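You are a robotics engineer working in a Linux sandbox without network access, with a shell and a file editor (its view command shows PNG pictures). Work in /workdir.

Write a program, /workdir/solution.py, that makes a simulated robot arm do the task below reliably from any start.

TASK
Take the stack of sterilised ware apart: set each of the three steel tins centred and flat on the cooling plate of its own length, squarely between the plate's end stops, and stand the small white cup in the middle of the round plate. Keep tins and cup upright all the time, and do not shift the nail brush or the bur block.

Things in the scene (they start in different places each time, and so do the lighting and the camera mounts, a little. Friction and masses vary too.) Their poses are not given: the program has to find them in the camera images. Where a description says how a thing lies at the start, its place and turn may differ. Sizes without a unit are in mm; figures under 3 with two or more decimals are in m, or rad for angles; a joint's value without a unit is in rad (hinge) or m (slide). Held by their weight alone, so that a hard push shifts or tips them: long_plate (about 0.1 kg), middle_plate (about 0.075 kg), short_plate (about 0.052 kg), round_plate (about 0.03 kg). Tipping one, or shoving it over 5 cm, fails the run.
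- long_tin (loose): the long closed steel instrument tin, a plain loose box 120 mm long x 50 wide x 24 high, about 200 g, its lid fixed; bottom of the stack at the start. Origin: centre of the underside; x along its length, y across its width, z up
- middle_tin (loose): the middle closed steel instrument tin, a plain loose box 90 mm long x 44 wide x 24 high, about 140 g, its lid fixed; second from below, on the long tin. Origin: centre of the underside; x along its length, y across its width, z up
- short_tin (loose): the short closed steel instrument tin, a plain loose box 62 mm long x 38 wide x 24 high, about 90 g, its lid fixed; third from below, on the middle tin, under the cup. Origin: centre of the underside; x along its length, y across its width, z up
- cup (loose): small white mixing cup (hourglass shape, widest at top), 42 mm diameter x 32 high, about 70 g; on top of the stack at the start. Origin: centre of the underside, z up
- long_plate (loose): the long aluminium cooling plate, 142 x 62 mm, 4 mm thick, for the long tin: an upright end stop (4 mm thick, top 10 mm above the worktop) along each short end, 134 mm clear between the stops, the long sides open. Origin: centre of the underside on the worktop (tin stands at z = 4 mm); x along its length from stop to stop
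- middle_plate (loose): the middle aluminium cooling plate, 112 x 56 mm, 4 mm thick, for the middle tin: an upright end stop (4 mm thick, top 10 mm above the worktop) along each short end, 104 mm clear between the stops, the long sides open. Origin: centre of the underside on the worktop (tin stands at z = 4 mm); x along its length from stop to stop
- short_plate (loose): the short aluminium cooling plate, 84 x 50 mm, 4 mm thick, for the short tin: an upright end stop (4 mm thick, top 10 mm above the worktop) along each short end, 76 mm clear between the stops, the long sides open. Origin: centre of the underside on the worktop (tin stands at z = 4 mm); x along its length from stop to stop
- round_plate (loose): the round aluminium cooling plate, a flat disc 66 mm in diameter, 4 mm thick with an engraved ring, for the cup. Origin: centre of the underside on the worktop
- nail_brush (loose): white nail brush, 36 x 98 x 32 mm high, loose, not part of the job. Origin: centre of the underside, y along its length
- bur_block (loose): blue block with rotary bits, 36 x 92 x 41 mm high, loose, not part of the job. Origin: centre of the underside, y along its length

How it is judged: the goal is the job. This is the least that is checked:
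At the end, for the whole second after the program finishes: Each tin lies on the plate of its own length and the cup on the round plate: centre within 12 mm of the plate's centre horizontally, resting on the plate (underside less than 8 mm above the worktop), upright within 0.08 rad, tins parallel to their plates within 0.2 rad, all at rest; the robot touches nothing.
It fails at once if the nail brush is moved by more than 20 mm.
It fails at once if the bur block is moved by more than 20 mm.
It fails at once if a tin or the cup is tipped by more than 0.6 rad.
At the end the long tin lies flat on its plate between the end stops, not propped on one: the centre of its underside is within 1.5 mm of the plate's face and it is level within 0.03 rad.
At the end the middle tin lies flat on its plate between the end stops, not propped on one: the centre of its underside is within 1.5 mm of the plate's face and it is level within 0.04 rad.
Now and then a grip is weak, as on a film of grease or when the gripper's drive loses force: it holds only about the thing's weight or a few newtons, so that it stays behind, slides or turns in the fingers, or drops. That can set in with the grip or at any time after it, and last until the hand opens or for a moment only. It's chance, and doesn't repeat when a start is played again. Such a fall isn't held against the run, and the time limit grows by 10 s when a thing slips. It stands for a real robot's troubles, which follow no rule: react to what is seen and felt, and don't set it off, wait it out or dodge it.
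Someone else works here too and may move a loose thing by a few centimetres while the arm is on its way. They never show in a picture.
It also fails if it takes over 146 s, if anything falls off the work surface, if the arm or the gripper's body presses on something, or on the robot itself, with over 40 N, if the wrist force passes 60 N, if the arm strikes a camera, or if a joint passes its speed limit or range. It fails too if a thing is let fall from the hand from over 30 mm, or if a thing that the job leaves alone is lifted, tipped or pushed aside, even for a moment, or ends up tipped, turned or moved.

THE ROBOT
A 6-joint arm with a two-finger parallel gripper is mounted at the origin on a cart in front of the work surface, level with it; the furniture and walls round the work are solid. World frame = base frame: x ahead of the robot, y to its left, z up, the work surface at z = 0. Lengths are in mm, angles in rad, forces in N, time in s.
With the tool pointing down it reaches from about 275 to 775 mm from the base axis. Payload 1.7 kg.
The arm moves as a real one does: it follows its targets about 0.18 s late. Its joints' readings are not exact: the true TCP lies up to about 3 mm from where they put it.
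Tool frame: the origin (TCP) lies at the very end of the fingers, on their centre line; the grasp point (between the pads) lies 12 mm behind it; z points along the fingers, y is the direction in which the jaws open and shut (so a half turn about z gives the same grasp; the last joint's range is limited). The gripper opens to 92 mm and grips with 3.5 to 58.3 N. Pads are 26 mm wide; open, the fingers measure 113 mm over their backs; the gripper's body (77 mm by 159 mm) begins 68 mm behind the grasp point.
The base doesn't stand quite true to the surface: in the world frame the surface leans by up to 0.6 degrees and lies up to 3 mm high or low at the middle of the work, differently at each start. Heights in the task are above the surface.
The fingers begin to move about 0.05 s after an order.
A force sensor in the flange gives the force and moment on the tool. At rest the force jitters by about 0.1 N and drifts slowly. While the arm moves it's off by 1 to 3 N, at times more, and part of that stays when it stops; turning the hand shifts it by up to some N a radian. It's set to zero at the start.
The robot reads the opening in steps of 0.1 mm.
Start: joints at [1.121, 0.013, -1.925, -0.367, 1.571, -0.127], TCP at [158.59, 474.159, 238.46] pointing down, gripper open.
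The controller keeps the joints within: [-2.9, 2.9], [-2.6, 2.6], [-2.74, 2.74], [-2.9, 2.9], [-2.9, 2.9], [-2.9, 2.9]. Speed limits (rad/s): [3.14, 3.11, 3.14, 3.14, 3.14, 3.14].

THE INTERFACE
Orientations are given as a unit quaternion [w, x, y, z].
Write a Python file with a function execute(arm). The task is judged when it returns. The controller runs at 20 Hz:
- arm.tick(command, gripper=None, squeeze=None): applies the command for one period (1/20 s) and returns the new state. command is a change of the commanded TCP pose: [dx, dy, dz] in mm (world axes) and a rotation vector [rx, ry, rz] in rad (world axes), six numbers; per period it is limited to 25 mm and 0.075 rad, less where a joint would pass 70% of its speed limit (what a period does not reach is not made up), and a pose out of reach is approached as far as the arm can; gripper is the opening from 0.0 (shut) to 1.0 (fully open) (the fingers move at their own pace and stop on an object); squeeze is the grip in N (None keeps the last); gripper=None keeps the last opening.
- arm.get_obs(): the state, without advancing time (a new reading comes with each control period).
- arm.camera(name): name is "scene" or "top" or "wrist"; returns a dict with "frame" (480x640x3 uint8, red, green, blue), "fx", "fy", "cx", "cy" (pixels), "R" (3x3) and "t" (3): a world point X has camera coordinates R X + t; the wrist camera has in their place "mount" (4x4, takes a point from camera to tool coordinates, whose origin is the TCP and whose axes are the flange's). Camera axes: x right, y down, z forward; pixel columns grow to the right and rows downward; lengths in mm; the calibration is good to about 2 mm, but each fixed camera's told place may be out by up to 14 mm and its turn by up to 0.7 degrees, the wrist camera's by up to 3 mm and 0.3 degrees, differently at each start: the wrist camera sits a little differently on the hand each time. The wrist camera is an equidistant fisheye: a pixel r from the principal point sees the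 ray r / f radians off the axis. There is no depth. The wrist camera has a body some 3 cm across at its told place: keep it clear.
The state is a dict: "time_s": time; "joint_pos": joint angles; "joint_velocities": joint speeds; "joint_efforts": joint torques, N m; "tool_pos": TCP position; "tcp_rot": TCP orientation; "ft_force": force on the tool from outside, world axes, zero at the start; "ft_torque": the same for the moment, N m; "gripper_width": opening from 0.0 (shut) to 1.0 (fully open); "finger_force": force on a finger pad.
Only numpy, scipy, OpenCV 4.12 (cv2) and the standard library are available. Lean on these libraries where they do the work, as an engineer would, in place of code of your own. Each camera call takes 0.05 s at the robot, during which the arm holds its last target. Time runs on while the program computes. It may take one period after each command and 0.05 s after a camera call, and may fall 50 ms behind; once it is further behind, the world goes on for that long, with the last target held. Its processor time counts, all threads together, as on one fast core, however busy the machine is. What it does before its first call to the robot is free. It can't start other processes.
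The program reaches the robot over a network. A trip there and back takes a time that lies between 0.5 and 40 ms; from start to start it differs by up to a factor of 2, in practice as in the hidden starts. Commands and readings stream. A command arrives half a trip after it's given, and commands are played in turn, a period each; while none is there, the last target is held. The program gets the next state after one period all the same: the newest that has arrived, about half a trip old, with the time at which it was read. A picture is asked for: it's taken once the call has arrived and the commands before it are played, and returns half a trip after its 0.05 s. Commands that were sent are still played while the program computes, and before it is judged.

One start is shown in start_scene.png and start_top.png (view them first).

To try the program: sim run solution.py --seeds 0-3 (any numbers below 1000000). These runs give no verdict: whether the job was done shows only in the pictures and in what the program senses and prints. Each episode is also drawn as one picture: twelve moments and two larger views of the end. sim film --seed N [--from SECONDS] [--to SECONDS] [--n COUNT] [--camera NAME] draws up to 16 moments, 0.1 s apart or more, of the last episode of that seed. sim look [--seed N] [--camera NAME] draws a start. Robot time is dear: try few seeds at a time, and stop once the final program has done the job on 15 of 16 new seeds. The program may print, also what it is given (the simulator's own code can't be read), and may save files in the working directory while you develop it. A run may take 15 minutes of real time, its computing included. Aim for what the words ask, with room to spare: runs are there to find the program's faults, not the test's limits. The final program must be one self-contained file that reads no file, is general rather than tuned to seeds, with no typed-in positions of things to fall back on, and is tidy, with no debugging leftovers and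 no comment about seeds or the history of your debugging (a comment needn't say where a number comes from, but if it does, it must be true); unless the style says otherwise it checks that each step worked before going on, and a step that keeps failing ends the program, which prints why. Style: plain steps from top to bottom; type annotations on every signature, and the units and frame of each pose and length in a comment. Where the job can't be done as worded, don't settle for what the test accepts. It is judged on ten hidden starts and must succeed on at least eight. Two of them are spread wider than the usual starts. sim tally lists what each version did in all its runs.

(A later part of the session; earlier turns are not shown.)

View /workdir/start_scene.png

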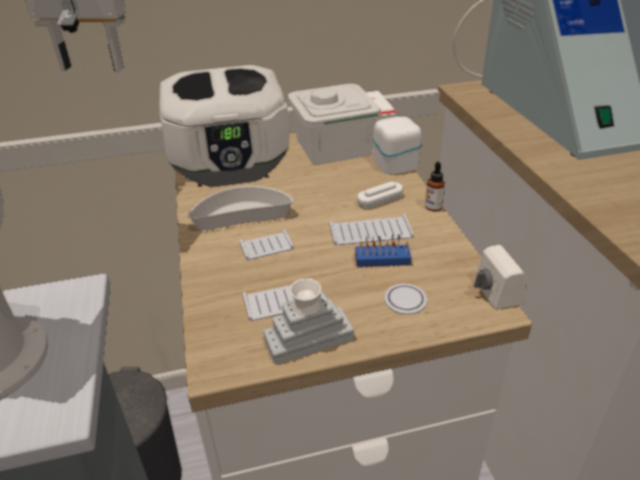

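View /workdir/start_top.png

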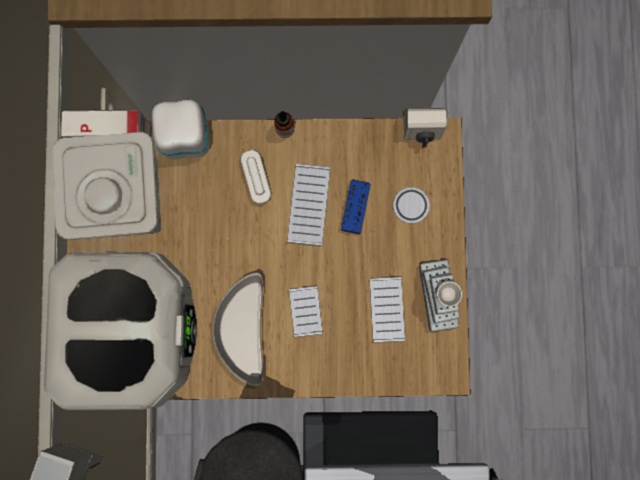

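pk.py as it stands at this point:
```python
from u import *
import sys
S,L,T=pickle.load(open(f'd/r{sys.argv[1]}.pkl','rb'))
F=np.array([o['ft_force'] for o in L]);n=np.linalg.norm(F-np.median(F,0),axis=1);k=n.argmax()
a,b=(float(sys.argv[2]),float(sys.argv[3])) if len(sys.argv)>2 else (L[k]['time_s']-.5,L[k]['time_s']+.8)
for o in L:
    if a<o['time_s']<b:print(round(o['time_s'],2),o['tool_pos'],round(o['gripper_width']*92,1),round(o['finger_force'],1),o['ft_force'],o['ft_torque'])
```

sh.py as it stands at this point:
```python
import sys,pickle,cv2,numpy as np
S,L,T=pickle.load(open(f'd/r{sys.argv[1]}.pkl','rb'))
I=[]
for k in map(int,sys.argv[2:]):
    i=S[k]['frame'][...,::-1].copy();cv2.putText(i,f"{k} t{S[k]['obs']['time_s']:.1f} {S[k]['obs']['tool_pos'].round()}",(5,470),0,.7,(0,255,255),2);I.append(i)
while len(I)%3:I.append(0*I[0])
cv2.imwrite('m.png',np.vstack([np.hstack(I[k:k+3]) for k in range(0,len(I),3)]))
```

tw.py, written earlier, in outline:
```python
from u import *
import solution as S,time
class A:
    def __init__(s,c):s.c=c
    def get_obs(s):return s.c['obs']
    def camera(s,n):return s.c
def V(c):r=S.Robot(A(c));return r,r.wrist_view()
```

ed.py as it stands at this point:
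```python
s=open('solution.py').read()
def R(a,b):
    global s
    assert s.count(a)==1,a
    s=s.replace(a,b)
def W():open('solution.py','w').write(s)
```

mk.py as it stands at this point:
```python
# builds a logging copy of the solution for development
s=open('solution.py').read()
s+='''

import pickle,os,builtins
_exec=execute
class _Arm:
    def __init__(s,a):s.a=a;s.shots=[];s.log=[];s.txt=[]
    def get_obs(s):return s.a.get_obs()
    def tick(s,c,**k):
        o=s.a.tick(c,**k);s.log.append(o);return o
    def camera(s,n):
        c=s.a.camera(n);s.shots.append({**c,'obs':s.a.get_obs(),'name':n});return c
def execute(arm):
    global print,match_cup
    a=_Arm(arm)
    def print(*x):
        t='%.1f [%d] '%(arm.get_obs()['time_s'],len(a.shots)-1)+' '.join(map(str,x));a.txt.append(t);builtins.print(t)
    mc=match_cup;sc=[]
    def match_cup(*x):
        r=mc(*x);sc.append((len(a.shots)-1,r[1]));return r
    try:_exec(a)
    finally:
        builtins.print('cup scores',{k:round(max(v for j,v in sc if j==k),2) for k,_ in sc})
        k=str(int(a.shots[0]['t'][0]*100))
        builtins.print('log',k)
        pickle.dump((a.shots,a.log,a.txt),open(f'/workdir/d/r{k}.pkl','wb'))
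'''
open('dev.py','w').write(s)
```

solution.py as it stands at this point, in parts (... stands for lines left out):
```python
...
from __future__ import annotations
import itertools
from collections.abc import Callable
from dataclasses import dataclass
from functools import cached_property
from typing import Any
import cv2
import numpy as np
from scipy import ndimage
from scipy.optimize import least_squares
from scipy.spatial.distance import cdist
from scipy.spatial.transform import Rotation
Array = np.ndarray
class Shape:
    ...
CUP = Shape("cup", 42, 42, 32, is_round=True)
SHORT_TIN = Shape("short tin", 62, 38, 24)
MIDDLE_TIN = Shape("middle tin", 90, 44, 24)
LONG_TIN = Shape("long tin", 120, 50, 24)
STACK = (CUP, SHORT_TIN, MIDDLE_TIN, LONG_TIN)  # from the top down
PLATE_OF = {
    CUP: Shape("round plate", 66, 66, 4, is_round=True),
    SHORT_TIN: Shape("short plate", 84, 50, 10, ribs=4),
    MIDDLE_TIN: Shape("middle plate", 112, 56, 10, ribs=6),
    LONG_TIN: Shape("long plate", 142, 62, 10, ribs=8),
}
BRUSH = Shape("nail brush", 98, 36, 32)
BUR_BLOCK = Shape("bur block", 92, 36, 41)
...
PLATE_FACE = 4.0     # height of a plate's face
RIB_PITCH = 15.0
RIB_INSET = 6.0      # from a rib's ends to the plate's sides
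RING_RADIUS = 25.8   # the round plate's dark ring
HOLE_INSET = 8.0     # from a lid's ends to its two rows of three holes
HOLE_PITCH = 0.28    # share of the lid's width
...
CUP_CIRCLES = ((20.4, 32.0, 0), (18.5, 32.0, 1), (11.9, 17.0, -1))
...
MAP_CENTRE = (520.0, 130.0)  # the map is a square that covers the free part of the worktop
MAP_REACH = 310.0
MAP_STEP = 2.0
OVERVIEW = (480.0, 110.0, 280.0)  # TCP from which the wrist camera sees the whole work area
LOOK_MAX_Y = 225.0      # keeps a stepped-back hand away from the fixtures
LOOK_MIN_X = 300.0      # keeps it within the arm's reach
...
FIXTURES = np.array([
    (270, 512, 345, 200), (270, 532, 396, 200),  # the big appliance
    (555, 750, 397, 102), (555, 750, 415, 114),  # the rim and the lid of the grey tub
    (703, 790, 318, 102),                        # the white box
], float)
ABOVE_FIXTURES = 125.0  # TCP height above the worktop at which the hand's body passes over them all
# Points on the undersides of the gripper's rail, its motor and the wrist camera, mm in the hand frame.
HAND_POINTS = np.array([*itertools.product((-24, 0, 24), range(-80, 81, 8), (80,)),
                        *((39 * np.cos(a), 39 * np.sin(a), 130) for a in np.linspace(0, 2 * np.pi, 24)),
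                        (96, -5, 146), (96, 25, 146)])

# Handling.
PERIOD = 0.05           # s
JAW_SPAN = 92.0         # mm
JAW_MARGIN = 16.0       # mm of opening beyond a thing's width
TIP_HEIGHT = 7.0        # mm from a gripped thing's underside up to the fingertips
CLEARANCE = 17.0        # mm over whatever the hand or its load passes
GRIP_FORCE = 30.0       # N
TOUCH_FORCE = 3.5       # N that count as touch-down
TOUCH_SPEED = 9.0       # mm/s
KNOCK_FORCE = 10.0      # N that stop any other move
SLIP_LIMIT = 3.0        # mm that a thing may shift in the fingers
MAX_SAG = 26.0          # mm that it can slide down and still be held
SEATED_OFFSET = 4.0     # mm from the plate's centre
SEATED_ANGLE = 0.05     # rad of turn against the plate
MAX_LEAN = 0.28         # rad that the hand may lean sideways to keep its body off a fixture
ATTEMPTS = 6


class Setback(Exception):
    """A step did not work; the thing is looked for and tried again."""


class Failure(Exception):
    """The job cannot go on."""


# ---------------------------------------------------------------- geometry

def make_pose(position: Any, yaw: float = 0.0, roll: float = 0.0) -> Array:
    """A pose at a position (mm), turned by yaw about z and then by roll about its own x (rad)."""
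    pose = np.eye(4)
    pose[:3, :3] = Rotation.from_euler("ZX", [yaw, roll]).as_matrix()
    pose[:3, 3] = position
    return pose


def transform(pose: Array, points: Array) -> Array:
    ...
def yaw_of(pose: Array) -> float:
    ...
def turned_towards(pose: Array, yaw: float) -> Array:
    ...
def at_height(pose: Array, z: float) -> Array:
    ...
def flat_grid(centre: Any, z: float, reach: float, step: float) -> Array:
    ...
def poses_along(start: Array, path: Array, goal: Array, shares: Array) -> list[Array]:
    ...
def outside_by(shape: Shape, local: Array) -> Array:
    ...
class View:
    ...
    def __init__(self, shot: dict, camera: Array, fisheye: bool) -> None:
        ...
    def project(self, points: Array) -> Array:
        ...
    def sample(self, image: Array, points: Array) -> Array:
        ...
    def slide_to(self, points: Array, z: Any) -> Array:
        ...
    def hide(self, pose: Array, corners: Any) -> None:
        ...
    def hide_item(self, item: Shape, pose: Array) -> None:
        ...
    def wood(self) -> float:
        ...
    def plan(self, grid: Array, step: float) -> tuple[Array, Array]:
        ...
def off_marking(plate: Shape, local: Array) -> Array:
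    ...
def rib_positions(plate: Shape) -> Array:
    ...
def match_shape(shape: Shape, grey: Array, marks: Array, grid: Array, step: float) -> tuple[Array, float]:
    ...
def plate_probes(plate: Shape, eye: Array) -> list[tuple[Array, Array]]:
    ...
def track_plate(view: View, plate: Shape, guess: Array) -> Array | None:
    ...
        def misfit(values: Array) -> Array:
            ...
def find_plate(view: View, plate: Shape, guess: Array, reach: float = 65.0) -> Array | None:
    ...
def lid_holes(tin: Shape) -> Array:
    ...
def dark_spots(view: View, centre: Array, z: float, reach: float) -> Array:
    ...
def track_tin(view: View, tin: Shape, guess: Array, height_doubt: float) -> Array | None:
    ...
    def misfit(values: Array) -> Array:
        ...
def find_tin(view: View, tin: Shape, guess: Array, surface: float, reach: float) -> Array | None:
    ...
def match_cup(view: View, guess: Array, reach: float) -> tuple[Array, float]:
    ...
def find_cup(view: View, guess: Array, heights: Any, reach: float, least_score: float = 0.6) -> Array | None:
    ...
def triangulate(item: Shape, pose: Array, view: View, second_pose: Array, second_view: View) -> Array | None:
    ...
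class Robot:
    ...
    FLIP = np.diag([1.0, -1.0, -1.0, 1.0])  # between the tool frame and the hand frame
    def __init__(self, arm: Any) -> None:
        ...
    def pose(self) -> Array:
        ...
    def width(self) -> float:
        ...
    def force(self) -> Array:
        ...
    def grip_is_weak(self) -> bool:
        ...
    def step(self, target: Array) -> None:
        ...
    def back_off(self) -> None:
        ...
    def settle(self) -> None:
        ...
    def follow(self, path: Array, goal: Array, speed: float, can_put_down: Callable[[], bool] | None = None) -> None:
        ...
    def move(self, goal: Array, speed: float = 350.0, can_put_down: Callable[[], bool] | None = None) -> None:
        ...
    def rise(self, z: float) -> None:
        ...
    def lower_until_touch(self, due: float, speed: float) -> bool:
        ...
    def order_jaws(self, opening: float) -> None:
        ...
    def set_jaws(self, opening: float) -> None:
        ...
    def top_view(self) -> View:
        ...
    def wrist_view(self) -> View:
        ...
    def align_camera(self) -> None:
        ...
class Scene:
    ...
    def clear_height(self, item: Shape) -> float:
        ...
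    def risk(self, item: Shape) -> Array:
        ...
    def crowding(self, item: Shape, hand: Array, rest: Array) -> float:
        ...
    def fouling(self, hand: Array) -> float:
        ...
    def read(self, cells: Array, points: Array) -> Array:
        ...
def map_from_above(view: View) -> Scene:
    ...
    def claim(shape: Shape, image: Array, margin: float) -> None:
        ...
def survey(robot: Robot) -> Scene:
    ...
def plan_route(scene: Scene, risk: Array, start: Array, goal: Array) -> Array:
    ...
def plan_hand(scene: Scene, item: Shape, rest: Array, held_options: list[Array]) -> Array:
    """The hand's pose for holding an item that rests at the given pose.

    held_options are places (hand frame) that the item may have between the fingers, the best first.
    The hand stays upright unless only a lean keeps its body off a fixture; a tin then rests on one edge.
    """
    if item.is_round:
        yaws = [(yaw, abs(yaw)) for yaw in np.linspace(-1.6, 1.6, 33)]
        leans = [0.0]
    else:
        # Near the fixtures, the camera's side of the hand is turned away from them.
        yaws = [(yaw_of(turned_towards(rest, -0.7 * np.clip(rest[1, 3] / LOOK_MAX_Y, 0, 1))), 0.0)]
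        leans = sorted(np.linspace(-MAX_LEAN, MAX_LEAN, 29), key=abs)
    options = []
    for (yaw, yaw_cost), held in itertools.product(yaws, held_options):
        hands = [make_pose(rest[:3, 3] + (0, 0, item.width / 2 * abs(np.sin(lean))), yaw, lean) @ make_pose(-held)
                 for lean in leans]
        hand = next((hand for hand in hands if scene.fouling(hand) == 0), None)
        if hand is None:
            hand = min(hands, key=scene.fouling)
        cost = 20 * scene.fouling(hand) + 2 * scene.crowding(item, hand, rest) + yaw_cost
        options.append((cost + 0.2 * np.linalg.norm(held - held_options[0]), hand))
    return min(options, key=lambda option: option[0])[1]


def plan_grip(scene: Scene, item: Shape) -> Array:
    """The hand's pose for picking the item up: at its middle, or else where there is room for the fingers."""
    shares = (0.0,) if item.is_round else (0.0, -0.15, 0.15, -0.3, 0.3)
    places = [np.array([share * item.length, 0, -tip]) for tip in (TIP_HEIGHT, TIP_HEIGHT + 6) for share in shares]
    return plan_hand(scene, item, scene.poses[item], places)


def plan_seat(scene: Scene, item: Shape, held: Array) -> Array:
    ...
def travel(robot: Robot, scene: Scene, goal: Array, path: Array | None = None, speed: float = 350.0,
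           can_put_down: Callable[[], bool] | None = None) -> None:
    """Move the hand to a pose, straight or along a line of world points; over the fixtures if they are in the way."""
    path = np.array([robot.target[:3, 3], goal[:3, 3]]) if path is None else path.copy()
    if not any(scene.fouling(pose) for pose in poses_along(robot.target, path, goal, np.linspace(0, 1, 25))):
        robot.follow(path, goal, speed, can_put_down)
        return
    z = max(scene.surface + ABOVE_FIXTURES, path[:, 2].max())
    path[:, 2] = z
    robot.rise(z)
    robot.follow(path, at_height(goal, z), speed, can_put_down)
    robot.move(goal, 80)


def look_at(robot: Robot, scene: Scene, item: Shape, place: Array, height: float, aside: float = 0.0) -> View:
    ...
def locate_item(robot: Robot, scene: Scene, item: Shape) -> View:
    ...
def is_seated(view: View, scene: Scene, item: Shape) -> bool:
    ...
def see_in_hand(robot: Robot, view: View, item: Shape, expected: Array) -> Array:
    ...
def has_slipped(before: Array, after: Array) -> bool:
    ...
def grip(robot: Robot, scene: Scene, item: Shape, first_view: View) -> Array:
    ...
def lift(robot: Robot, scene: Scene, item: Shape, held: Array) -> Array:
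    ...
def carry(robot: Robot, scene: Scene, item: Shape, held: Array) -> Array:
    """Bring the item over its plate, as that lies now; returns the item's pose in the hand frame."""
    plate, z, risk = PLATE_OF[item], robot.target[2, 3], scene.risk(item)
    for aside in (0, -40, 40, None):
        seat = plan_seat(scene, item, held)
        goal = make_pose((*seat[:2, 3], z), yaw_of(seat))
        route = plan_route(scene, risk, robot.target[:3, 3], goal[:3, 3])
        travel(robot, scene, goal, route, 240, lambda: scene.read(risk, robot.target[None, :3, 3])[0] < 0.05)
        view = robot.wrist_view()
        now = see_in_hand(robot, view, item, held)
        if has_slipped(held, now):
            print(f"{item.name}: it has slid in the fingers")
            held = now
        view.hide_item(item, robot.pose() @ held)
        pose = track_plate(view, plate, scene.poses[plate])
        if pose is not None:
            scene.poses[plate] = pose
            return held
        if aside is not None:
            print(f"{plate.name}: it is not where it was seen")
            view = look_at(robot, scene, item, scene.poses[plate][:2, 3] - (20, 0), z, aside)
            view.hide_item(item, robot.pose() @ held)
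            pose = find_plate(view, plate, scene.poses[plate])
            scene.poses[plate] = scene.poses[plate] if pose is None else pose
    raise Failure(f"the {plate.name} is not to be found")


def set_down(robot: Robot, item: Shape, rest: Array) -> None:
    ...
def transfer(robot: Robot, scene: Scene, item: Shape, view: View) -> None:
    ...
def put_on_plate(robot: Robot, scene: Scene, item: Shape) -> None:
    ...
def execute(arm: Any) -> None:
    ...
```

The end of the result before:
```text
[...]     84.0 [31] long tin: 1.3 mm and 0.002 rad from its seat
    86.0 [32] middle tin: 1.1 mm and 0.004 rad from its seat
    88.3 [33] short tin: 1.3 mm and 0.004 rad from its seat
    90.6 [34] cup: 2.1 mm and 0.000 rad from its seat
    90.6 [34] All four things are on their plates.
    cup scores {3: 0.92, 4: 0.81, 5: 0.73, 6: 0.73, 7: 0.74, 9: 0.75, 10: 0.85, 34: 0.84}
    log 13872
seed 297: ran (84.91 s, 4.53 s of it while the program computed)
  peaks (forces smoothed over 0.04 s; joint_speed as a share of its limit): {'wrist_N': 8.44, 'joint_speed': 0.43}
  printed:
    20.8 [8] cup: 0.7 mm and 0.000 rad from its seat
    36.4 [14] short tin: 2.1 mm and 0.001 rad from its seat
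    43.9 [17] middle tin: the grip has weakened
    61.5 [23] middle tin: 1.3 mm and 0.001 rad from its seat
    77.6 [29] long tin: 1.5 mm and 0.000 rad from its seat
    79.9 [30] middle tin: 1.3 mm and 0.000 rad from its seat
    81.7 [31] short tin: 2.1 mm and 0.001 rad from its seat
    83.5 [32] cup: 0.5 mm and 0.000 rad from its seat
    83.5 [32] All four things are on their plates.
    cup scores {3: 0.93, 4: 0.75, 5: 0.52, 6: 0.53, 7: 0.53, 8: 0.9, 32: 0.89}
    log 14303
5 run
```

```bash
cd /workdir; python3 pk.py 12422 | head -16; python3 pk.py 11948 | head -16; python3 sh.py 12422 7 8 9; cp m.png m1.png; python3 sh.py 11948 2 6 7;  python3 -c "
import cv2,numpy as np
cv2.imwrite('m.png',np.vstack([cv2.imread(f) for f in ('m1.png','m.png')]))
from tw import *
for k in (12422,11948,14249,13872):
  Sh,L,T=pickle.load(open(f'd/r{k}.pkl','rb'));o=min([o for o in L if o['time_s']<27 and o['tool_pos'][1]>280 and o['tool_pos'][0]>450],key=lambda o:o['tool_pos'][2]);print(f(S.Robot(A({'obs':o})).pose()),o['joint_pos'],o['joint_efforts'])
"
```

View /workdir/m.png

```text
22.68 [522.39 325.37  87.91] 39.6 29.8 [-1.1  -0.01 -0.67] [-0.03 -0.01 -0.01]
22.73 [522.3  325.33  85.3 ] 39.6 29.8 [ 0.25 -0.61 -0.47] [-0.04 -0.01 -0.01]
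22.78 [522.28 325.32  82.77] 39.6 29.8 [-0.18 -0.03 -1.05] [-0.03 -0.01 -0.01]
22.83 [522.29 325.33  80.33] 39.6 29.8 [-0.33  0.45 -0.21] [-0.03 -0.02 -0.02]
22.88 [522.33 325.35  77.92] 39.6 29.8 [-0.13  0.04 -1.18] [-0.02 -0.01  0.01]
22.93 [522.4  325.33  75.52] 39.6 29.8 [ 0.26 -0.24 -1.28] [-0.02 -0.03  0.01]
22.98 [522.53 325.16  73.08] 39.6 29.8 [-0.69  0.55 -0.63] [-0.02 -0.02  0.  ]
23.03 [522.67 324.98  70.64] 39.6 29.8 [-0.68 -0.65  1.51] [-0.03  0.14  0.02]
23.08 [524.02 325.09  69.81] 39.6 29.8 [ -5.89 -10.16  20.26] [-0.74  1.5   0.56]
23.13 [525.56 325.18  69.47] 39.6 29.8 [-3.73 -9.64 24.44] [-0.57  1.44  0.46]
23.18 [526.62 325.11  68.94] 39.6 29.8 [11.31 -1.14 11.99] [ 0.23 -0.86 -0.28]
23.23 [526.72 324.58  68.66] 39.6 29.8 [10.12 -2.3   9.48] [ 0.03 -0.86 -0.22]
23.28 [526.5  324.17  68.39] 39.6 29.8 [ 6.18 -3.96  7.61] [-0.24 -0.47 -0.04]
23.33 [526.26 323.88  68.28] 39.6 29.8 [ 6.08 -3.6   4.11] [-0.33 -0.51 -0.01]
23.38 [526.09 323.8   68.32] 39.6 29.8 [ 4.84 -3.3   3.88] [-0.3  -0.43 -0.  ]
23.43 [525.99 323.76  68.39] 39.6 29.8 [ 4.36 -2.65  3.41] [-0.23 -0.42 -0.02]
18.81 [521.97 335.51  89.24] 39.7 29.8 [-0.95 -7.75  1.93] [-1.44 -0.59  0.15]
18.86 [521.89 335.46  86.63] 39.7 29.8 [-1.34 -8.6   2.2 ] [-1.45 -0.6   0.16]
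18.91 [521.84 335.44  84.06] 39.7 29.8 [-2.   -8.36  1.33] [-1.49 -0.57  0.16]
18.96 [521.82 335.43  81.53] 39.7 29.8 [-1.89 -8.19  2.08] [-1.46 -0.56  0.19]
19.01 [521.83 335.43  79.04] 39.7 29.8 [-1.16 -8.81  2.33] [-1.45 -0.56  0.15]
19.06 [521.82 335.44  76.55] 39.7 29.8 [-1.74 -7.89  2.64] [-1.43 -0.55  0.16]
19.11 [521.82 335.44  74.05] 39.7 29.8 [-2.05 -7.66  1.52] [-1.43 -0.53  0.16]
19.16 [521.82 335.46  71.55] 39.7 29.8 [-2.64 -9.36  3.34] [-1.46 -0.4   0.17]
19.21 [523.03 336.45  71.03] 39.7 29.9 [ -4.42 -10.15  17.44] [-0.99  0.04  0.34]
19.26 [524.19 337.43  70.84] 39.7 29.9 [ -8.31 -11.88  29.35] [-0.79  0.8   0.48]
19.31 [524.98 338.12  70.76] 39.7 29.9 [ 2.41 -1.92 19.59] [ 0.28 -0.83 -0.02]
19.36 [525.01 338.18  70.83] 39.7 29.9 [ 1.37 -1.59 16.14] [ 0.23 -0.85  0.01]
19.41 [524.78 338.04  70.87] 39.7 29.9 [-0.23 -3.19 10.92] [-0.2  -0.72  0.15]
19.46 [524.56 337.88  70.96] 39.7 29.9 [-0.46 -4.5   5.72] [-0.51 -0.83  0.15]
19.51 [524.46 337.81  71.03] 39.7 29.9 [ 0.24 -4.76  5.25] [-0.61 -0.84  0.14]
19.56 [524.43 337.78  71.08] 39.7 29.9 [ 0.03 -4.39  5.35] [-0.63 -0.86  0.15]
[527.37 325.32  67.99 -40.16] [ 0.45  0.65 -1.69 -0.78  1.57  0.85] [  7.39 -28.82   9.35  -0.38   0.24   0.32]
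[ 524.98  338.12   70.76 -112.96] [ 0.47  0.66 -1.68 -0.79  1.57  1.6 ] [  0.89 -13.86   3.78   2.08   0.66   0.32]
[ 562.14  339.96   13.87 -120.  ] [ 0.45  0.86 -1.52 -0.81  1.57  1.65] [ -4.97 -35.4    8.25  -1.91   0.16  -0.44]
[530.68 289.51   8.26 -10.  ] [ 0.39  0.77 -1.75 -0.95  1.57  0.49] [  4.67 -33.49   7.45  -1.92  -0.2   -0.44]
```

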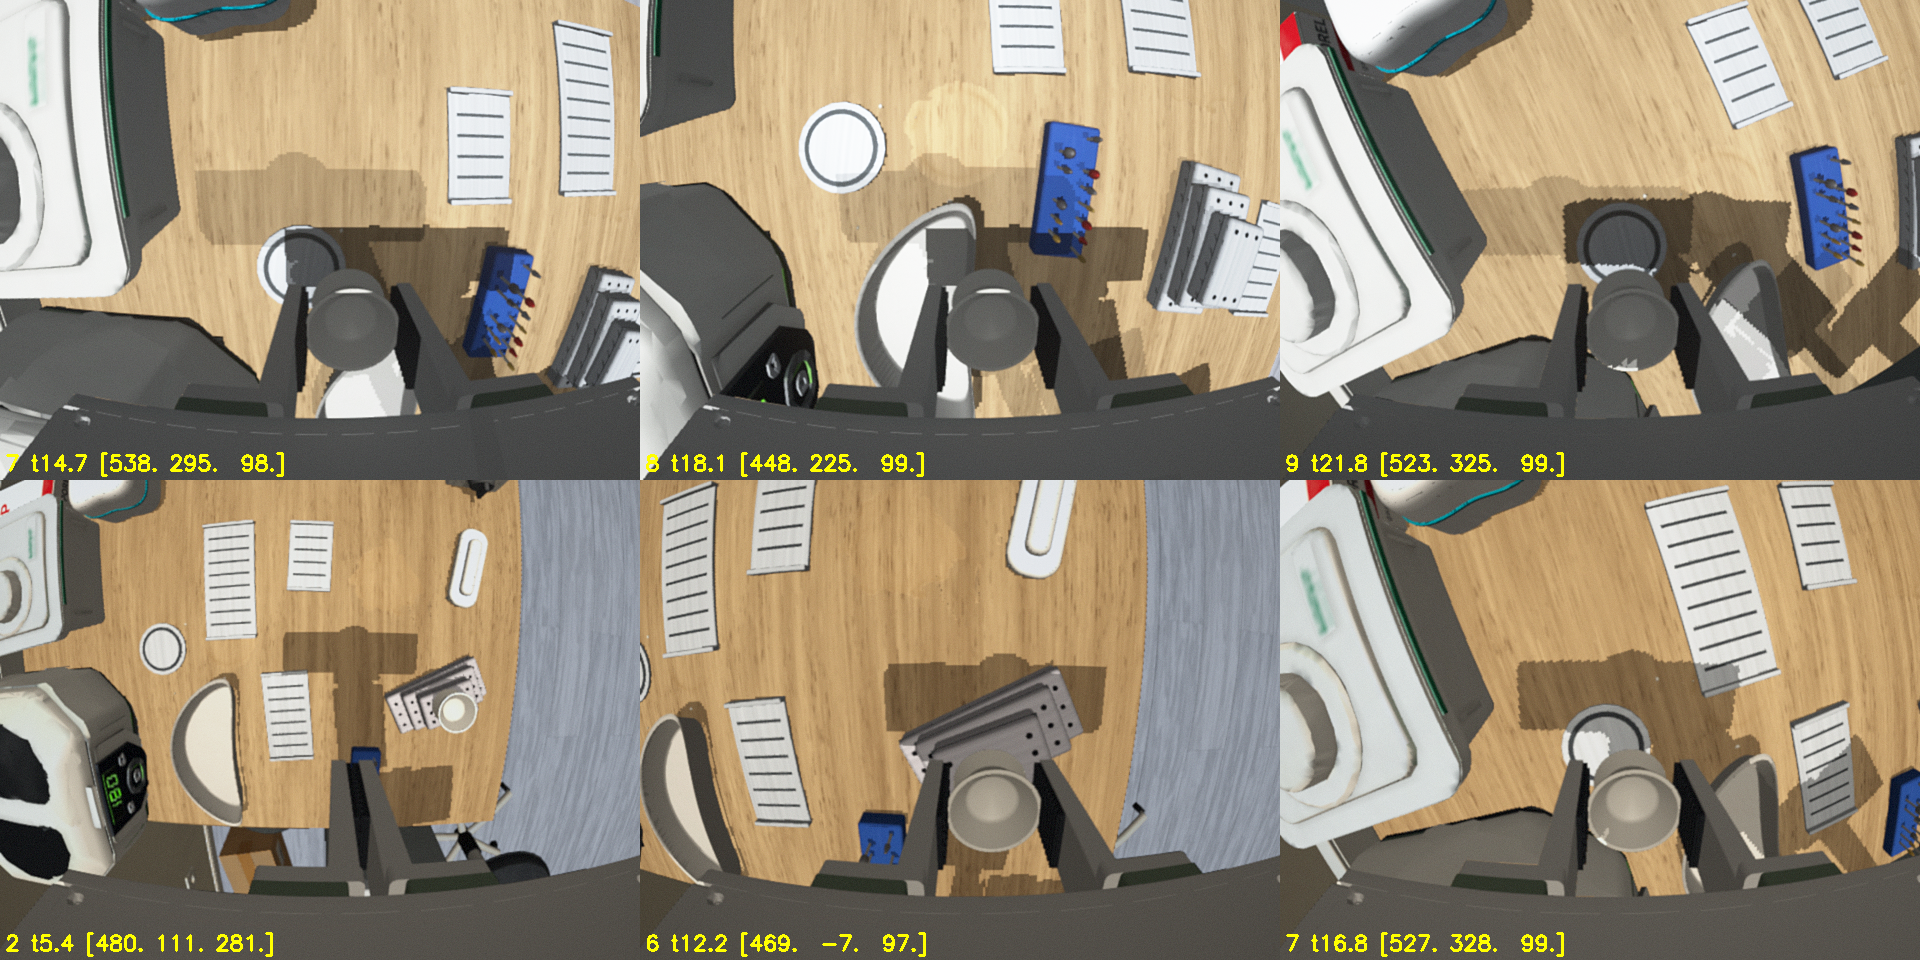

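```bash
cd /workdir; python3 - <<'E'
from ed import *
R("range(-80, 81, 8)","range(-80, 81, 4)")
R('''"""How deep, mm, the hand's body or camera would be inside a fixture at this pose; 0 if clear."""''','''"""The summed depth, mm, of the hand's points inside fixtures at this pose; 0 if it is clear."""''')
R("axis=0).max(initial=0))","axis=0).clip(0).sum())")
R('''    return Scene(poses, float(shift[2]), scene.grid + shift, scene.clutter)''','''    grid = scene.grid + shift
    for x_from, x_to, y_from, _ in FIXTURES:
        scene.clutter[(grid[..., 0] > x_from) & (grid[..., 0] < x_to) & (grid[..., 1] > y_from)] = 1
    return Scene(poses, float(shift[2]), grid, scene.clutter)''')
W()
E
sim run solution.py --seeds 1003 | grep -v drawn; sim run solution.py --seeds 2000-2007 > f2.txt; grep -v 'drawn' f2.txt
```

```text
seed 1003: ran (26.35 s, 3.69 s of it while the program computed)
  peaks (forces smoothed over 0.04 s; joint_speed as a share of its limit): {'wrist_N': 20.4, 'joint_speed': 0.41}; upsets: ['round_plate was moved 34 mm at 8.7 s']
  printed:
    round plate: it is not where it was seen
    Stopped: something is in the way of setting the cup down.
1 run
seed 2000: ran (77.7 s, 4.22 s of it while the program computed)
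  peaks (forces smoothed over 0.04 s; joint_speed as a share of its limit): {'wrist_N': 9.47, 'joint_speed': 0.4}; upsets: ['round_plate was moved 18 mm at 7.0 s']
  printed:
    cup: 1.2 mm and 0.000 rad from its seat
    short tin: 1.1 mm and 0.015 rad from its seat
    middle tin: 0.4 mm and 0.000 rad from its seat
    long tin: 0.8 mm and 0.004 rad from its seat
    middle tin: 0.4 mm and 0.001 rad from its seat
    short tin: 1.1 mm and 0.013 rad from its seat
    cup: 1.1 mm and 0.000 rad from its seat
    All four things are on their plates.
seed 2001: ran (77.69 s, 4.25 s of it while the program computed)
  peaks (forces smoothed over 0.04 s; joint_speed as a share of its limit): {'wrist_N': 6.95, 'joint_speed': 0.41}
  printed:
    cup: 1.3 mm and 0.000 rad from its seat
    short tin: 1.4 mm and 0.003 rad from its seat
    middle tin: 1.4 mm and 0.001 rad from its seat
    long tin: 1.1 mm and 0.001 rad from its seat
    middle tin: 1.4 mm and 0.001 rad from its seat
    short tin: 1.4 mm and 0.003 rad from its seat
    cup: 1.3 mm and 0.000 rad from its seat
    All four things are on their plates.
seed 2002: ran (70.34 s, 4.37 s of it while the program computed)
  peaks (forces smoothed over 0.04 s; joint_speed as a share of its limit): {'wrist_N': 7.23, 'joint_speed': 0.25}
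  printed:
    cup: 1.8 mm and 0.000 rad from its seat
    short tin: 1.1 mm and 0.000 rad from its seat
    middle tin: 0.4 mm and 0.004 rad from its seat
    long tin: 1.1 mm and 0.004 rad from its seat
    middle tin: 0.4 mm and 0.004 rad from its seat
    short tin: 1.0 mm and 0.001 rad from its seat
    cup: 1.3 mm and 0.000 rad from its seat
    All four things are on their plates.
seed 2003: ran (84.33 s, 4.37 s of it while the program computed)
  peaks (forces smoothed over 0.04 s; joint_speed as a share of its limit): {'wrist_N': 8.42, 'joint_speed': 0.46}
  printed:
    cup: the grip has weakened
    cup: 1.8 mm and 0.000 rad from its seat
    short tin: 1.7 mm and 0.002 rad from its seat
    middle tin: 0.5 mm and 0.003 rad from its seat
    long tin: 1.2 mm and 0.000 rad from its seat
    middle tin: 0.6 mm and 0.003 rad from its seat
    short tin: 1.7 mm and 0.001 rad from its seat
    cup: 1.9 mm and 0.000 rad from its seat
    All four things are on their plates.
seed 2004: ran (74.28 s, 4.38 s of it while the program computed)
  peaks (forces smoothed over 0.04 s; joint_speed as a share of its limit): {'wrist_N': 6.65, 'joint_speed': 0.25}; upsets: ['round_plate was moved 35 mm at 6.8 s']
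  printed:
    round plate: it is not where it was seen
    cup: 1.7 mm and 0.000 rad from its seat
    short tin: 1.2 mm and 0.013 rad from its seat
    middle tin: 1.5 mm and 0.010 rad from its seat
    long tin: 1.5 mm and 0.002 rad from its seat
    middle tin: 1.5 mm and 0.010 rad from its seat
    short tin: 1.1 mm and 0.013 rad from its seat
    cup: 1.6 mm and 0.000 rad from its seat
    All four things are on their plates.
seed 2005: ran (75.44 s, 4.36 s of it while the program computed)
  peaks (forces smoothed over 0.04 s; joint_speed as a share of its limit): {'wrist_N': 6.02, 'joint_speed': 0.41}; upsets: ['round_plate was moved 27 mm at 10.0 s']
  printed:
    round plate: it is not where it was seen
    cup: 1.1 mm and 0.000 rad from its seat
    short tin: 1.1 mm and 0.005 rad from its seat
    middle tin: 1.2 mm and 0.006 rad from its seat
    long tin: 1.2 mm and 0.003 rad from its seat
    middle tin: 1.3 mm and 0.006 rad from its seat
    short tin: 1.0 mm and 0.004 rad from its seat
    cup: 0.7 mm and 0.000 rad from its seat
    All four things are on their plates.
seed 2006: ran (74.13 s, 4.18 s of it while the program computed)
  peaks (forces smoothed over 0.04 s; joint_speed as a share of its limit): {'wrist_N': 6.35, 'joint_speed': 0.29}; upsets: ['round_plate was moved 24 mm at 8.4 s']
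  printed:
    round plate: it is not where it was seen
    cup: 1.5 mm and 0.000 rad from its seat
    short tin: 1.5 mm and 0.004 rad from its seat
    middle tin: 1.0 mm and 0.002 rad from its seat
    long tin: 1.0 mm and 0.001 rad from its seat
    middle tin: 1.0 mm and 0.003 rad from its seat
    short tin: 1.4 mm and 0.007 rad from its seat
    cup: 1.3 mm and 0.000 rad from its seat
    All four things are on their plates.
seed 2007: ran (79.18 s, 4.16 s of it while the program computed)
  peaks (forces smoothed over 0.04 s; joint_speed as a share of its limit): {'wrist_N': 6.92, 'joint_speed': 0.45}; upsets: ['round_plate was moved 34 mm at 6.7 s']
  printed:
    round plate: it is not where it was seen
    cup: 1.6 mm and 0.000 rad from its seat
    short tin: 1.0 mm and 0.002 rad from its seat
    middle tin: 0.6 mm and 0.001 rad from its seat
    long tin: 1.2 mm and 0.001 rad from its seat
    middle tin: 0.7 mm and 0.001 rad from its seat
    short tin: 1.0 mm and 0.001 rad from its seat
    cup: 1.7 mm and 0.000 rad from its seat
    All four things are on their plates.
8 run
```

```bash
cd /workdir; python3 mk.py; sim run dev.py --seeds 1003 | grep -v drawn; python3 pk.py 12422 | sed -n 6,14p; python3 -c "
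from tw import *
Sh,L,T=pickle.load(open(f'd/r12422.pkl','rb'));o=min([o for o in L if o['tool_pos'][1]>280 and o['tool_pos'][0]>450],key=lambda o:o['tool_pos'][2]);print(f(S.Robot(A({'obs':o})).pose()),o['joint_pos'])
"; sim film --seed 1003 --from 22 --to 25 --n 4
```

```text
seed 1003: ran (26.61 s, 3.9 s of it while the program computed)
  peaks (forces smoothed over 0.04 s; joint_speed as a share of its limit): {'wrist_N': 20.36, 'joint_speed': 0.41}; upsets: ['round_plate was moved 34 mm at 9.0 s']
  printed:
    14.9 [7] round plate: it is not where it was seen
    25.3 [9] Stopped: something is in the way of setting the cup down.
    cup scores {3: 0.87, 4: 0.75, 5: 0.59, 6: 0.61, 7: 0.61, 9: 0.59}
    log 12422
1 run
23.85 [523.5  324.96  78.17] 39.6 29.8 [-1.18  0.3   0.15] [-0.05 -0.   -0.01]
23.9 [523.5  324.93  75.7 ] 39.6 29.8 [-0.8  -0.86 -0.68] [-0.03  0.01 -0.02]
23.95 [523.56 324.98  73.33] 39.6 29.9 [-4.96 -2.82 11.75] [0.16 0.92 0.14]
24.0 [525.05 325.78  73.09] 39.6 29.8 [-5.91 -2.34 18.42] [0.29 1.13 0.22]
24.05 [526.   326.3   73.05] 39.6 29.8 [-1.53 -0.02 19.53] [0.61 0.63 0.03]
24.1 [526.12 326.33  73.11] 39.6 29.8 [ 2.31  1.41 12.13] [ 0.58  0.01 -0.15]
24.15 [525.99 326.27  73.1 ] 39.6 29.8 [-1.01 -0.43 11.85] [ 0.39  0.36 -0.02]
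24.2 [525.79 326.16  73.13] 39.6 29.8 [0.65 0.92 7.17] [ 0.36  0.1  -0.07]
24.25 [525.64 326.09  73.18] 39.6 29.8 [1.47 0.98 6.53] [ 0.31 -0.01 -0.09]
[526.   326.3   73.05 -89.92] [ 0.45  0.64 -1.7  -0.78  1.57  1.35]
picture: /workdir/pics/part_2_1003.png
```

```bash
cd /workdir; python3 - <<'E'
from ed import *
import ed
def between(a,b,new):
    i=ed.s.index(a);j=ed.s.index(b,i);ed.s=ed.s[:i]+new+ed.s[j:]
R("39 * np.sin(a), 130) for a in np.linspace(0, 2 * np.pi, 24)","39 * np.sin(a), 80) for a in np.linspace(0, 2 * np.pi, 60)")
R("yaw: float = 0.0, roll: float = 0.0","yaw: float = 0.0, roll: float = 0.0, pitch: float = 0.0")
R("turned by yaw about z and then by roll about its own x (rad).","turned by yaw about z, then by roll and pitch about its own x and y (rad).")
R('from_euler("ZX", [yaw, roll])','from_euler("ZXY", [yaw, roll, pitch])')
R("may lean sideways to keep","may lean to keep")
between("    The hand stays upright unless","def plan_grip",'''    The hand stays upright unless only a lean keeps its body off a fixture; the item then rests on one edge.
    """
    if item.is_round:
        yaws = [(yaw, abs(yaw)) for yaw in np.linspace(-1.6, 1.6, 17)]
    else:
        # Near the fixtures, the camera's side of the hand is turned away from them.
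        yaws = [(yaw_of(turned_towards(rest, -0.7 * np.clip(rest[1, 3] / LOOK_MAX_Y, 0, 1))), 0.0)]
    options = []
    for (yaw, yaw_cost), held in itertools.product(yaws, held_options):
        for lean in sorted(np.linspace(-MAX_LEAN, MAX_LEAN, 29), key=abs):
            roll, pitch = (0.0, lean) if item.is_round else (lean, 0.0)
            on_edge = rest[:3, 3] + (0, 0, item.width / 2 * abs(np.sin(lean)))
            hand = make_pose(on_edge, yaw, roll, pitch) @ make_pose(-held)
            fouling = scene.fouling(hand)
            cost = 20 * fouling + 20 * abs(lean) + yaw_cost + 0.2 * np.linalg.norm(held - held_options[0])
            options.append((cost + 2 * scene.crowding(item, hand, rest), hand))
            if fouling == 0:
                break
    return min(options, key=lambda option: option[0])[1]


''')
R('''        robot.follow(path, goal, speed, can_put_down)
        return
''','''        robot.follow(path, goal, speed, can_put_down)
        return
''')
R('''        goal = make_pose((*seat[:2, 3], z), yaw_of(seat))
''','''        goal = at_height(seat, z) if item.is_round else make_pose((*seat[:2, 3], z), yaw_of(seat))
''')
W()
E
python3 -c "
import solution as S,numpy as np,time
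from scipy.spatial.transform import Rotation as R
sc=S.Scene({},0,None,None)
for p in ((523,325),(534,308),(562,340),(600,200)):
  t=time.time();h=S.plan_hand(sc,S.CUP,S.make_pose((*p,4)),[np.array([0,0,-7.])]);print(p,R.from_matrix(h[:3,:3]).as_euler('ZXY').round(2),sc.fouling(h),sc.fouling(S.at_height(h,96)),time.time()-t)"
python3 mk.py; sim run dev.py --seeds 1003,1002 | grep -v drawn
```

```text
(523, 325) [-1.    0.    0.18] 0.0 0.0 0.025672435760498047
(534, 308) [-0.2  0.   0. ] 0.0 0.0 0.012169837951660156
(562, 340) [-1.2  0.   0. ] 0.0 0.0 0.023630619049072266
(600, 200) [-0.  0.  0.] 0.0 0.0 0.0013132095336914062
seed 1003: ran (25.29 s, 4.08 s of it while the program computed)
  peaks (forces smoothed over 0.04 s; joint_speed as a share of its limit): {'wrist_N': 16.96, 'joint_speed': 0.35}; upsets: ['round_plate was moved 34 mm at 9.0 s']
  printed:
    14.9 [7] round plate: it is not where it was seen
    20.3 [9] cup: it has slid in the fingers
    24.0 [9] Stopped: something is in the way of setting the cup down.
    cup scores {3: 0.86, 4: 0.76, 5: 0.59, 6: 0.62, 7: 0.61, 9: 0.32}
    log 12422
seed 1002: ran (77.6 s, 4.62 s of it while the program computed)
  peaks (forces smoothed over 0.04 s; joint_speed as a share of its limit): {'wrist_N': 6.74, 'joint_speed': 0.49}
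  printed:
    23.4 [8] cup: 1.7 mm and 0.000 rad from its seat
    39.1 [14] short tin: 0.9 mm and 0.002 rad from its seat
    47.8 [19] middle tin: it has slid in the fingers
    54.0 [20] middle tin: 0.7 mm and 0.000 rad from its seat
    70.2 [26] long tin: 1.0 mm and 0.001 rad from its seat
    71.7 [27] middle tin: 0.7 mm and 0.001 rad from its seat
    73.9 [28] short tin: 0.9 mm and 0.003 rad from its seat
    76.2 [29] cup: 1.8 mm and 0.000 rad from its seat
    76.2 [29] All four things are on their plates.
    cup scores {3: 0.94, 4: 0.83, 5: 0.58, 6: 0.61, 7: 0.67, 8: 0.85, 29: 0.86}
    log 14249
2 run
```

```bash
cd /workdir; python3 pk.py 12422 | sed -n 5,14p; python3 -c "
from tw import *
Sh,L,T=pickle.load(open(f'd/r12422.pkl','rb'));o=min([o for o in L if o['tool_pos'][1]>280 and o['tool_pos'][0]>450],key=lambda o:o['tool_pos'][2]);p=S.Robot(A({'obs':o})).pose();print(p,o['joint_pos'])
Sh,L,T=pickle.load(open(f'd/r14249.pkl','rb'));print([(round(o['time_s'],2),round(o['finger_force'],1)) for o in L if 44<o['time_s']<48 and 1<o['finger_force']<28])
for i in (17,18,19):
  r,v=V(Sh[i]);print(S.see_in_hand(r,v,S.MIDDLE_TIN,S.make_pose((0,-2,-7)))[:3,3])
"; python3 sh.py 14249 17 18 19; cp m.png m1.png; python3 sh.py 12422 7 8 9;  python3 -c "
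import cv2,numpy as np
cv2.imwrite('m.png',np.vstack([cv2.imread(f) for f in ('m1.png','m.png')]))"
```

View /workdir/m.png

```text
23.53 [524.53 321.06  56.74] 39.6 29.8 [  5.87 -12.04   3.01] [-1.2  -0.59 -0.02]
23.58 [524.57 321.07  56.77] 39.6 29.8 [  4.51 -12.72   1.35] [-1.34 -0.49  0.06]
23.63 [524.64 321.11  56.77] 39.6 29.8 [  2.01 -14.63   2.96] [-1.41 -0.19  0.25]
23.68 [524.8  321.18  56.74] 39.6 29.8 [  0.38 -15.47   5.34] [-1.39  0.05  0.38]
23.73 [525.04 321.29  56.71] 39.6 29.8 [  0.16 -15.35   6.62] [-1.3   0.11  0.39]
23.78 [525.27 321.38  56.63] 39.6 29.8 [  0.85 -15.93   8.39] [-1.24  0.06  0.34]
23.83 [525.45 321.44  56.58] 39.6 29.8 [  2.15 -14.37   8.36] [-1.2  -0.09  0.22]
23.88 [525.46 321.44  56.57] 39.6 29.8 [  4.99 -13.5    6.29] [-1.16 -0.41  0.04]
23.93 [525.45 321.44  56.57] 39.6 29.8 [  4.69 -13.6    6.23] [-1.19 -0.42  0.03]
23.98 [525.46 321.43  56.57] 39.6 29.8 [  4.84 -13.78   6.52] [-1.18 -0.42  0.05]
[[  0.36   0.93   0.05 525.45]
 [ -0.92   0.36  -0.13 321.44]
 [ -0.13   0.     0.99  56.57]
 [  0.     0.     0.     1.  ]] [ 0.4   0.67 -1.73 -0.83  1.71  1.6 ]
[(46.27, 17.1), (46.33, 9.7)]
[ 0.48 -1.39 -6.48]
[ 0.49 -1.39 -6.45]
[  0.07  -1.48 -10.57]
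```

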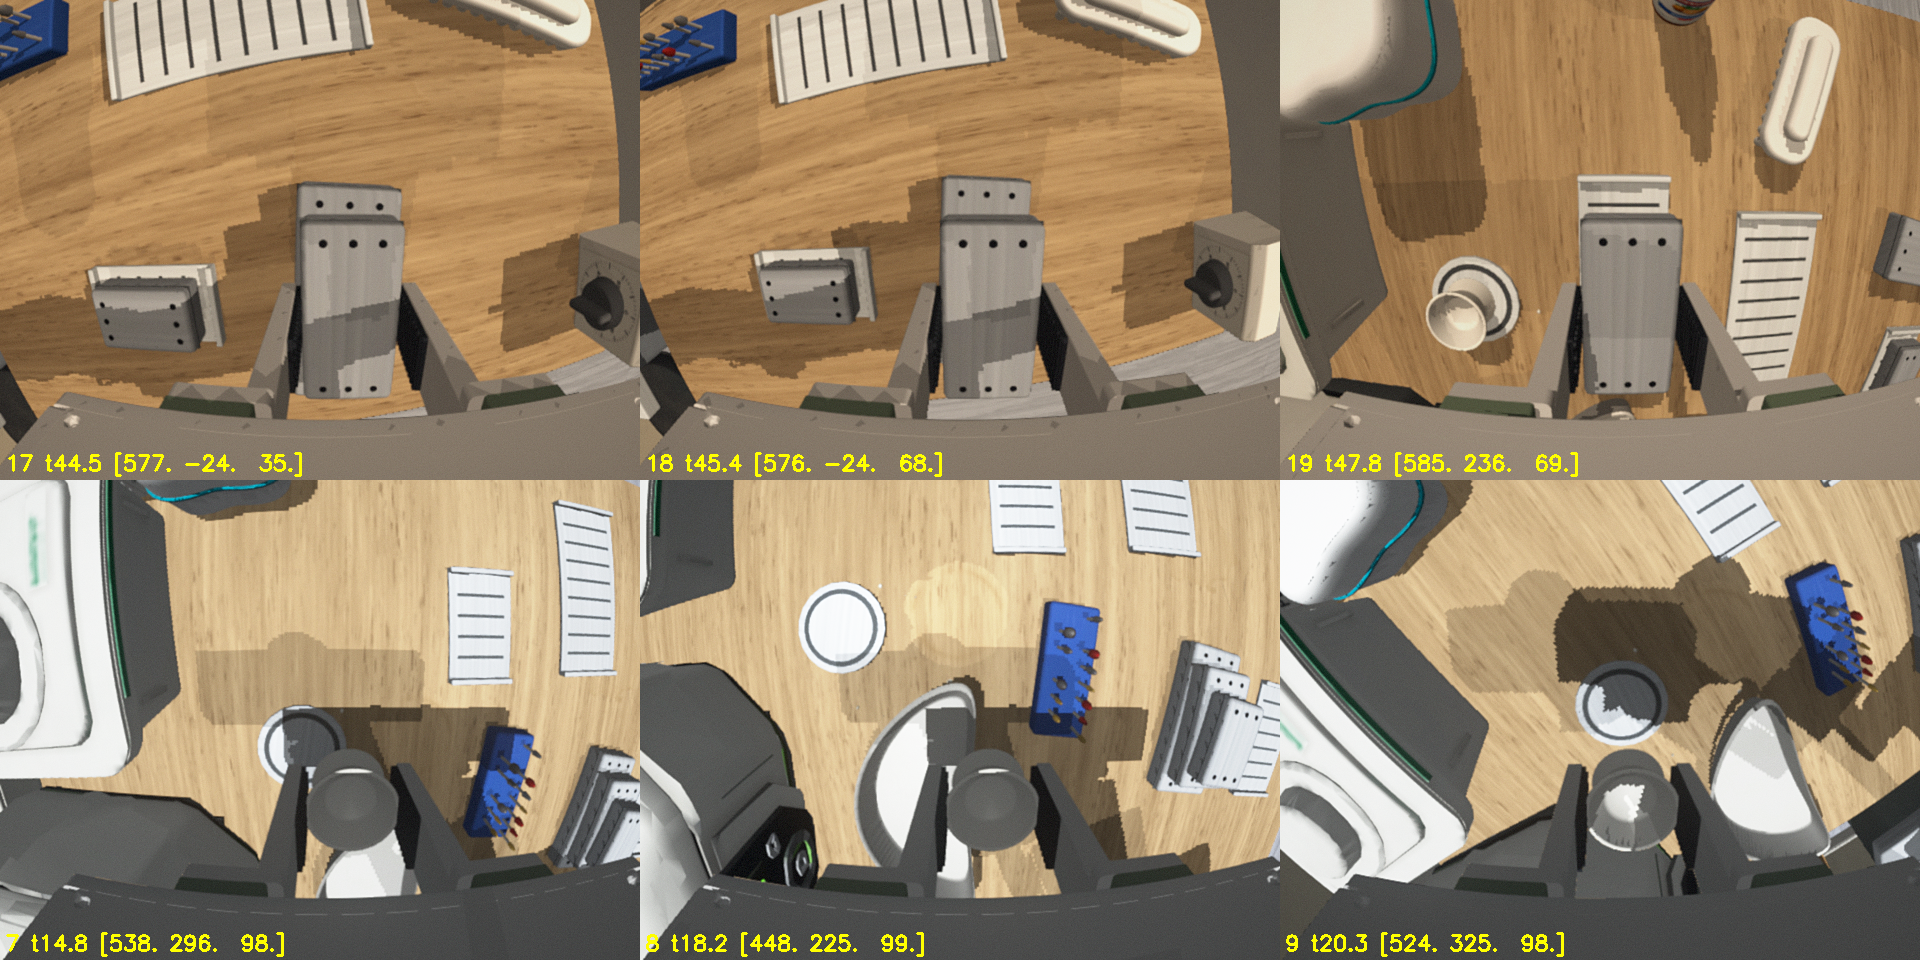

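```bash
cd /workdir; python3 - <<'E'
s=open('p3.py').read()
i=s.index("    for a in [(590,310,50");s=s[:i]+'''    for a in [(470,270,50,-1.57,(0,1),70),(515,275,50,-1.57,(0,1),65),(523,275,50,-1.57,(0,1),65),(470,270,66,-1.57,(0,1),70)]:
        probe(*a)
'''
open('p3.py','w').write(s)
E
sim run p3.py --seeds 0 | grep -v drawn
```

```text
seed 0: ran (21.81 s)
  peaks (forces smoothed over 0.04 s; joint_speed as a share of its limit): {'wrist_N': 19.88, 'joint_speed': 0.4}
  printed:
    470 270 50 -1.57 (0, 1) True [470.1 293.6  50.5] [ -2.8 -13.7   3.7] [-1.14  0.25  0.09]
    515 275 50 -1.57 (0, 1) True [515.2 298.4  50.5] [ -2.5 -12.4   2.8] [-1.11  0.31  0.28]
    523 275 50 -1.57 (0, 1) True [523.1 325.6  50.5] [ -4.  -12.6   4.4] [-1.14  0.61  0.62]
    470 270 66 -1.57 (0, 1) True [470.2 296.5  66.5] [ -4.4 -15.1   6.5] [-1.25  0.57  0.44]
1 run
```

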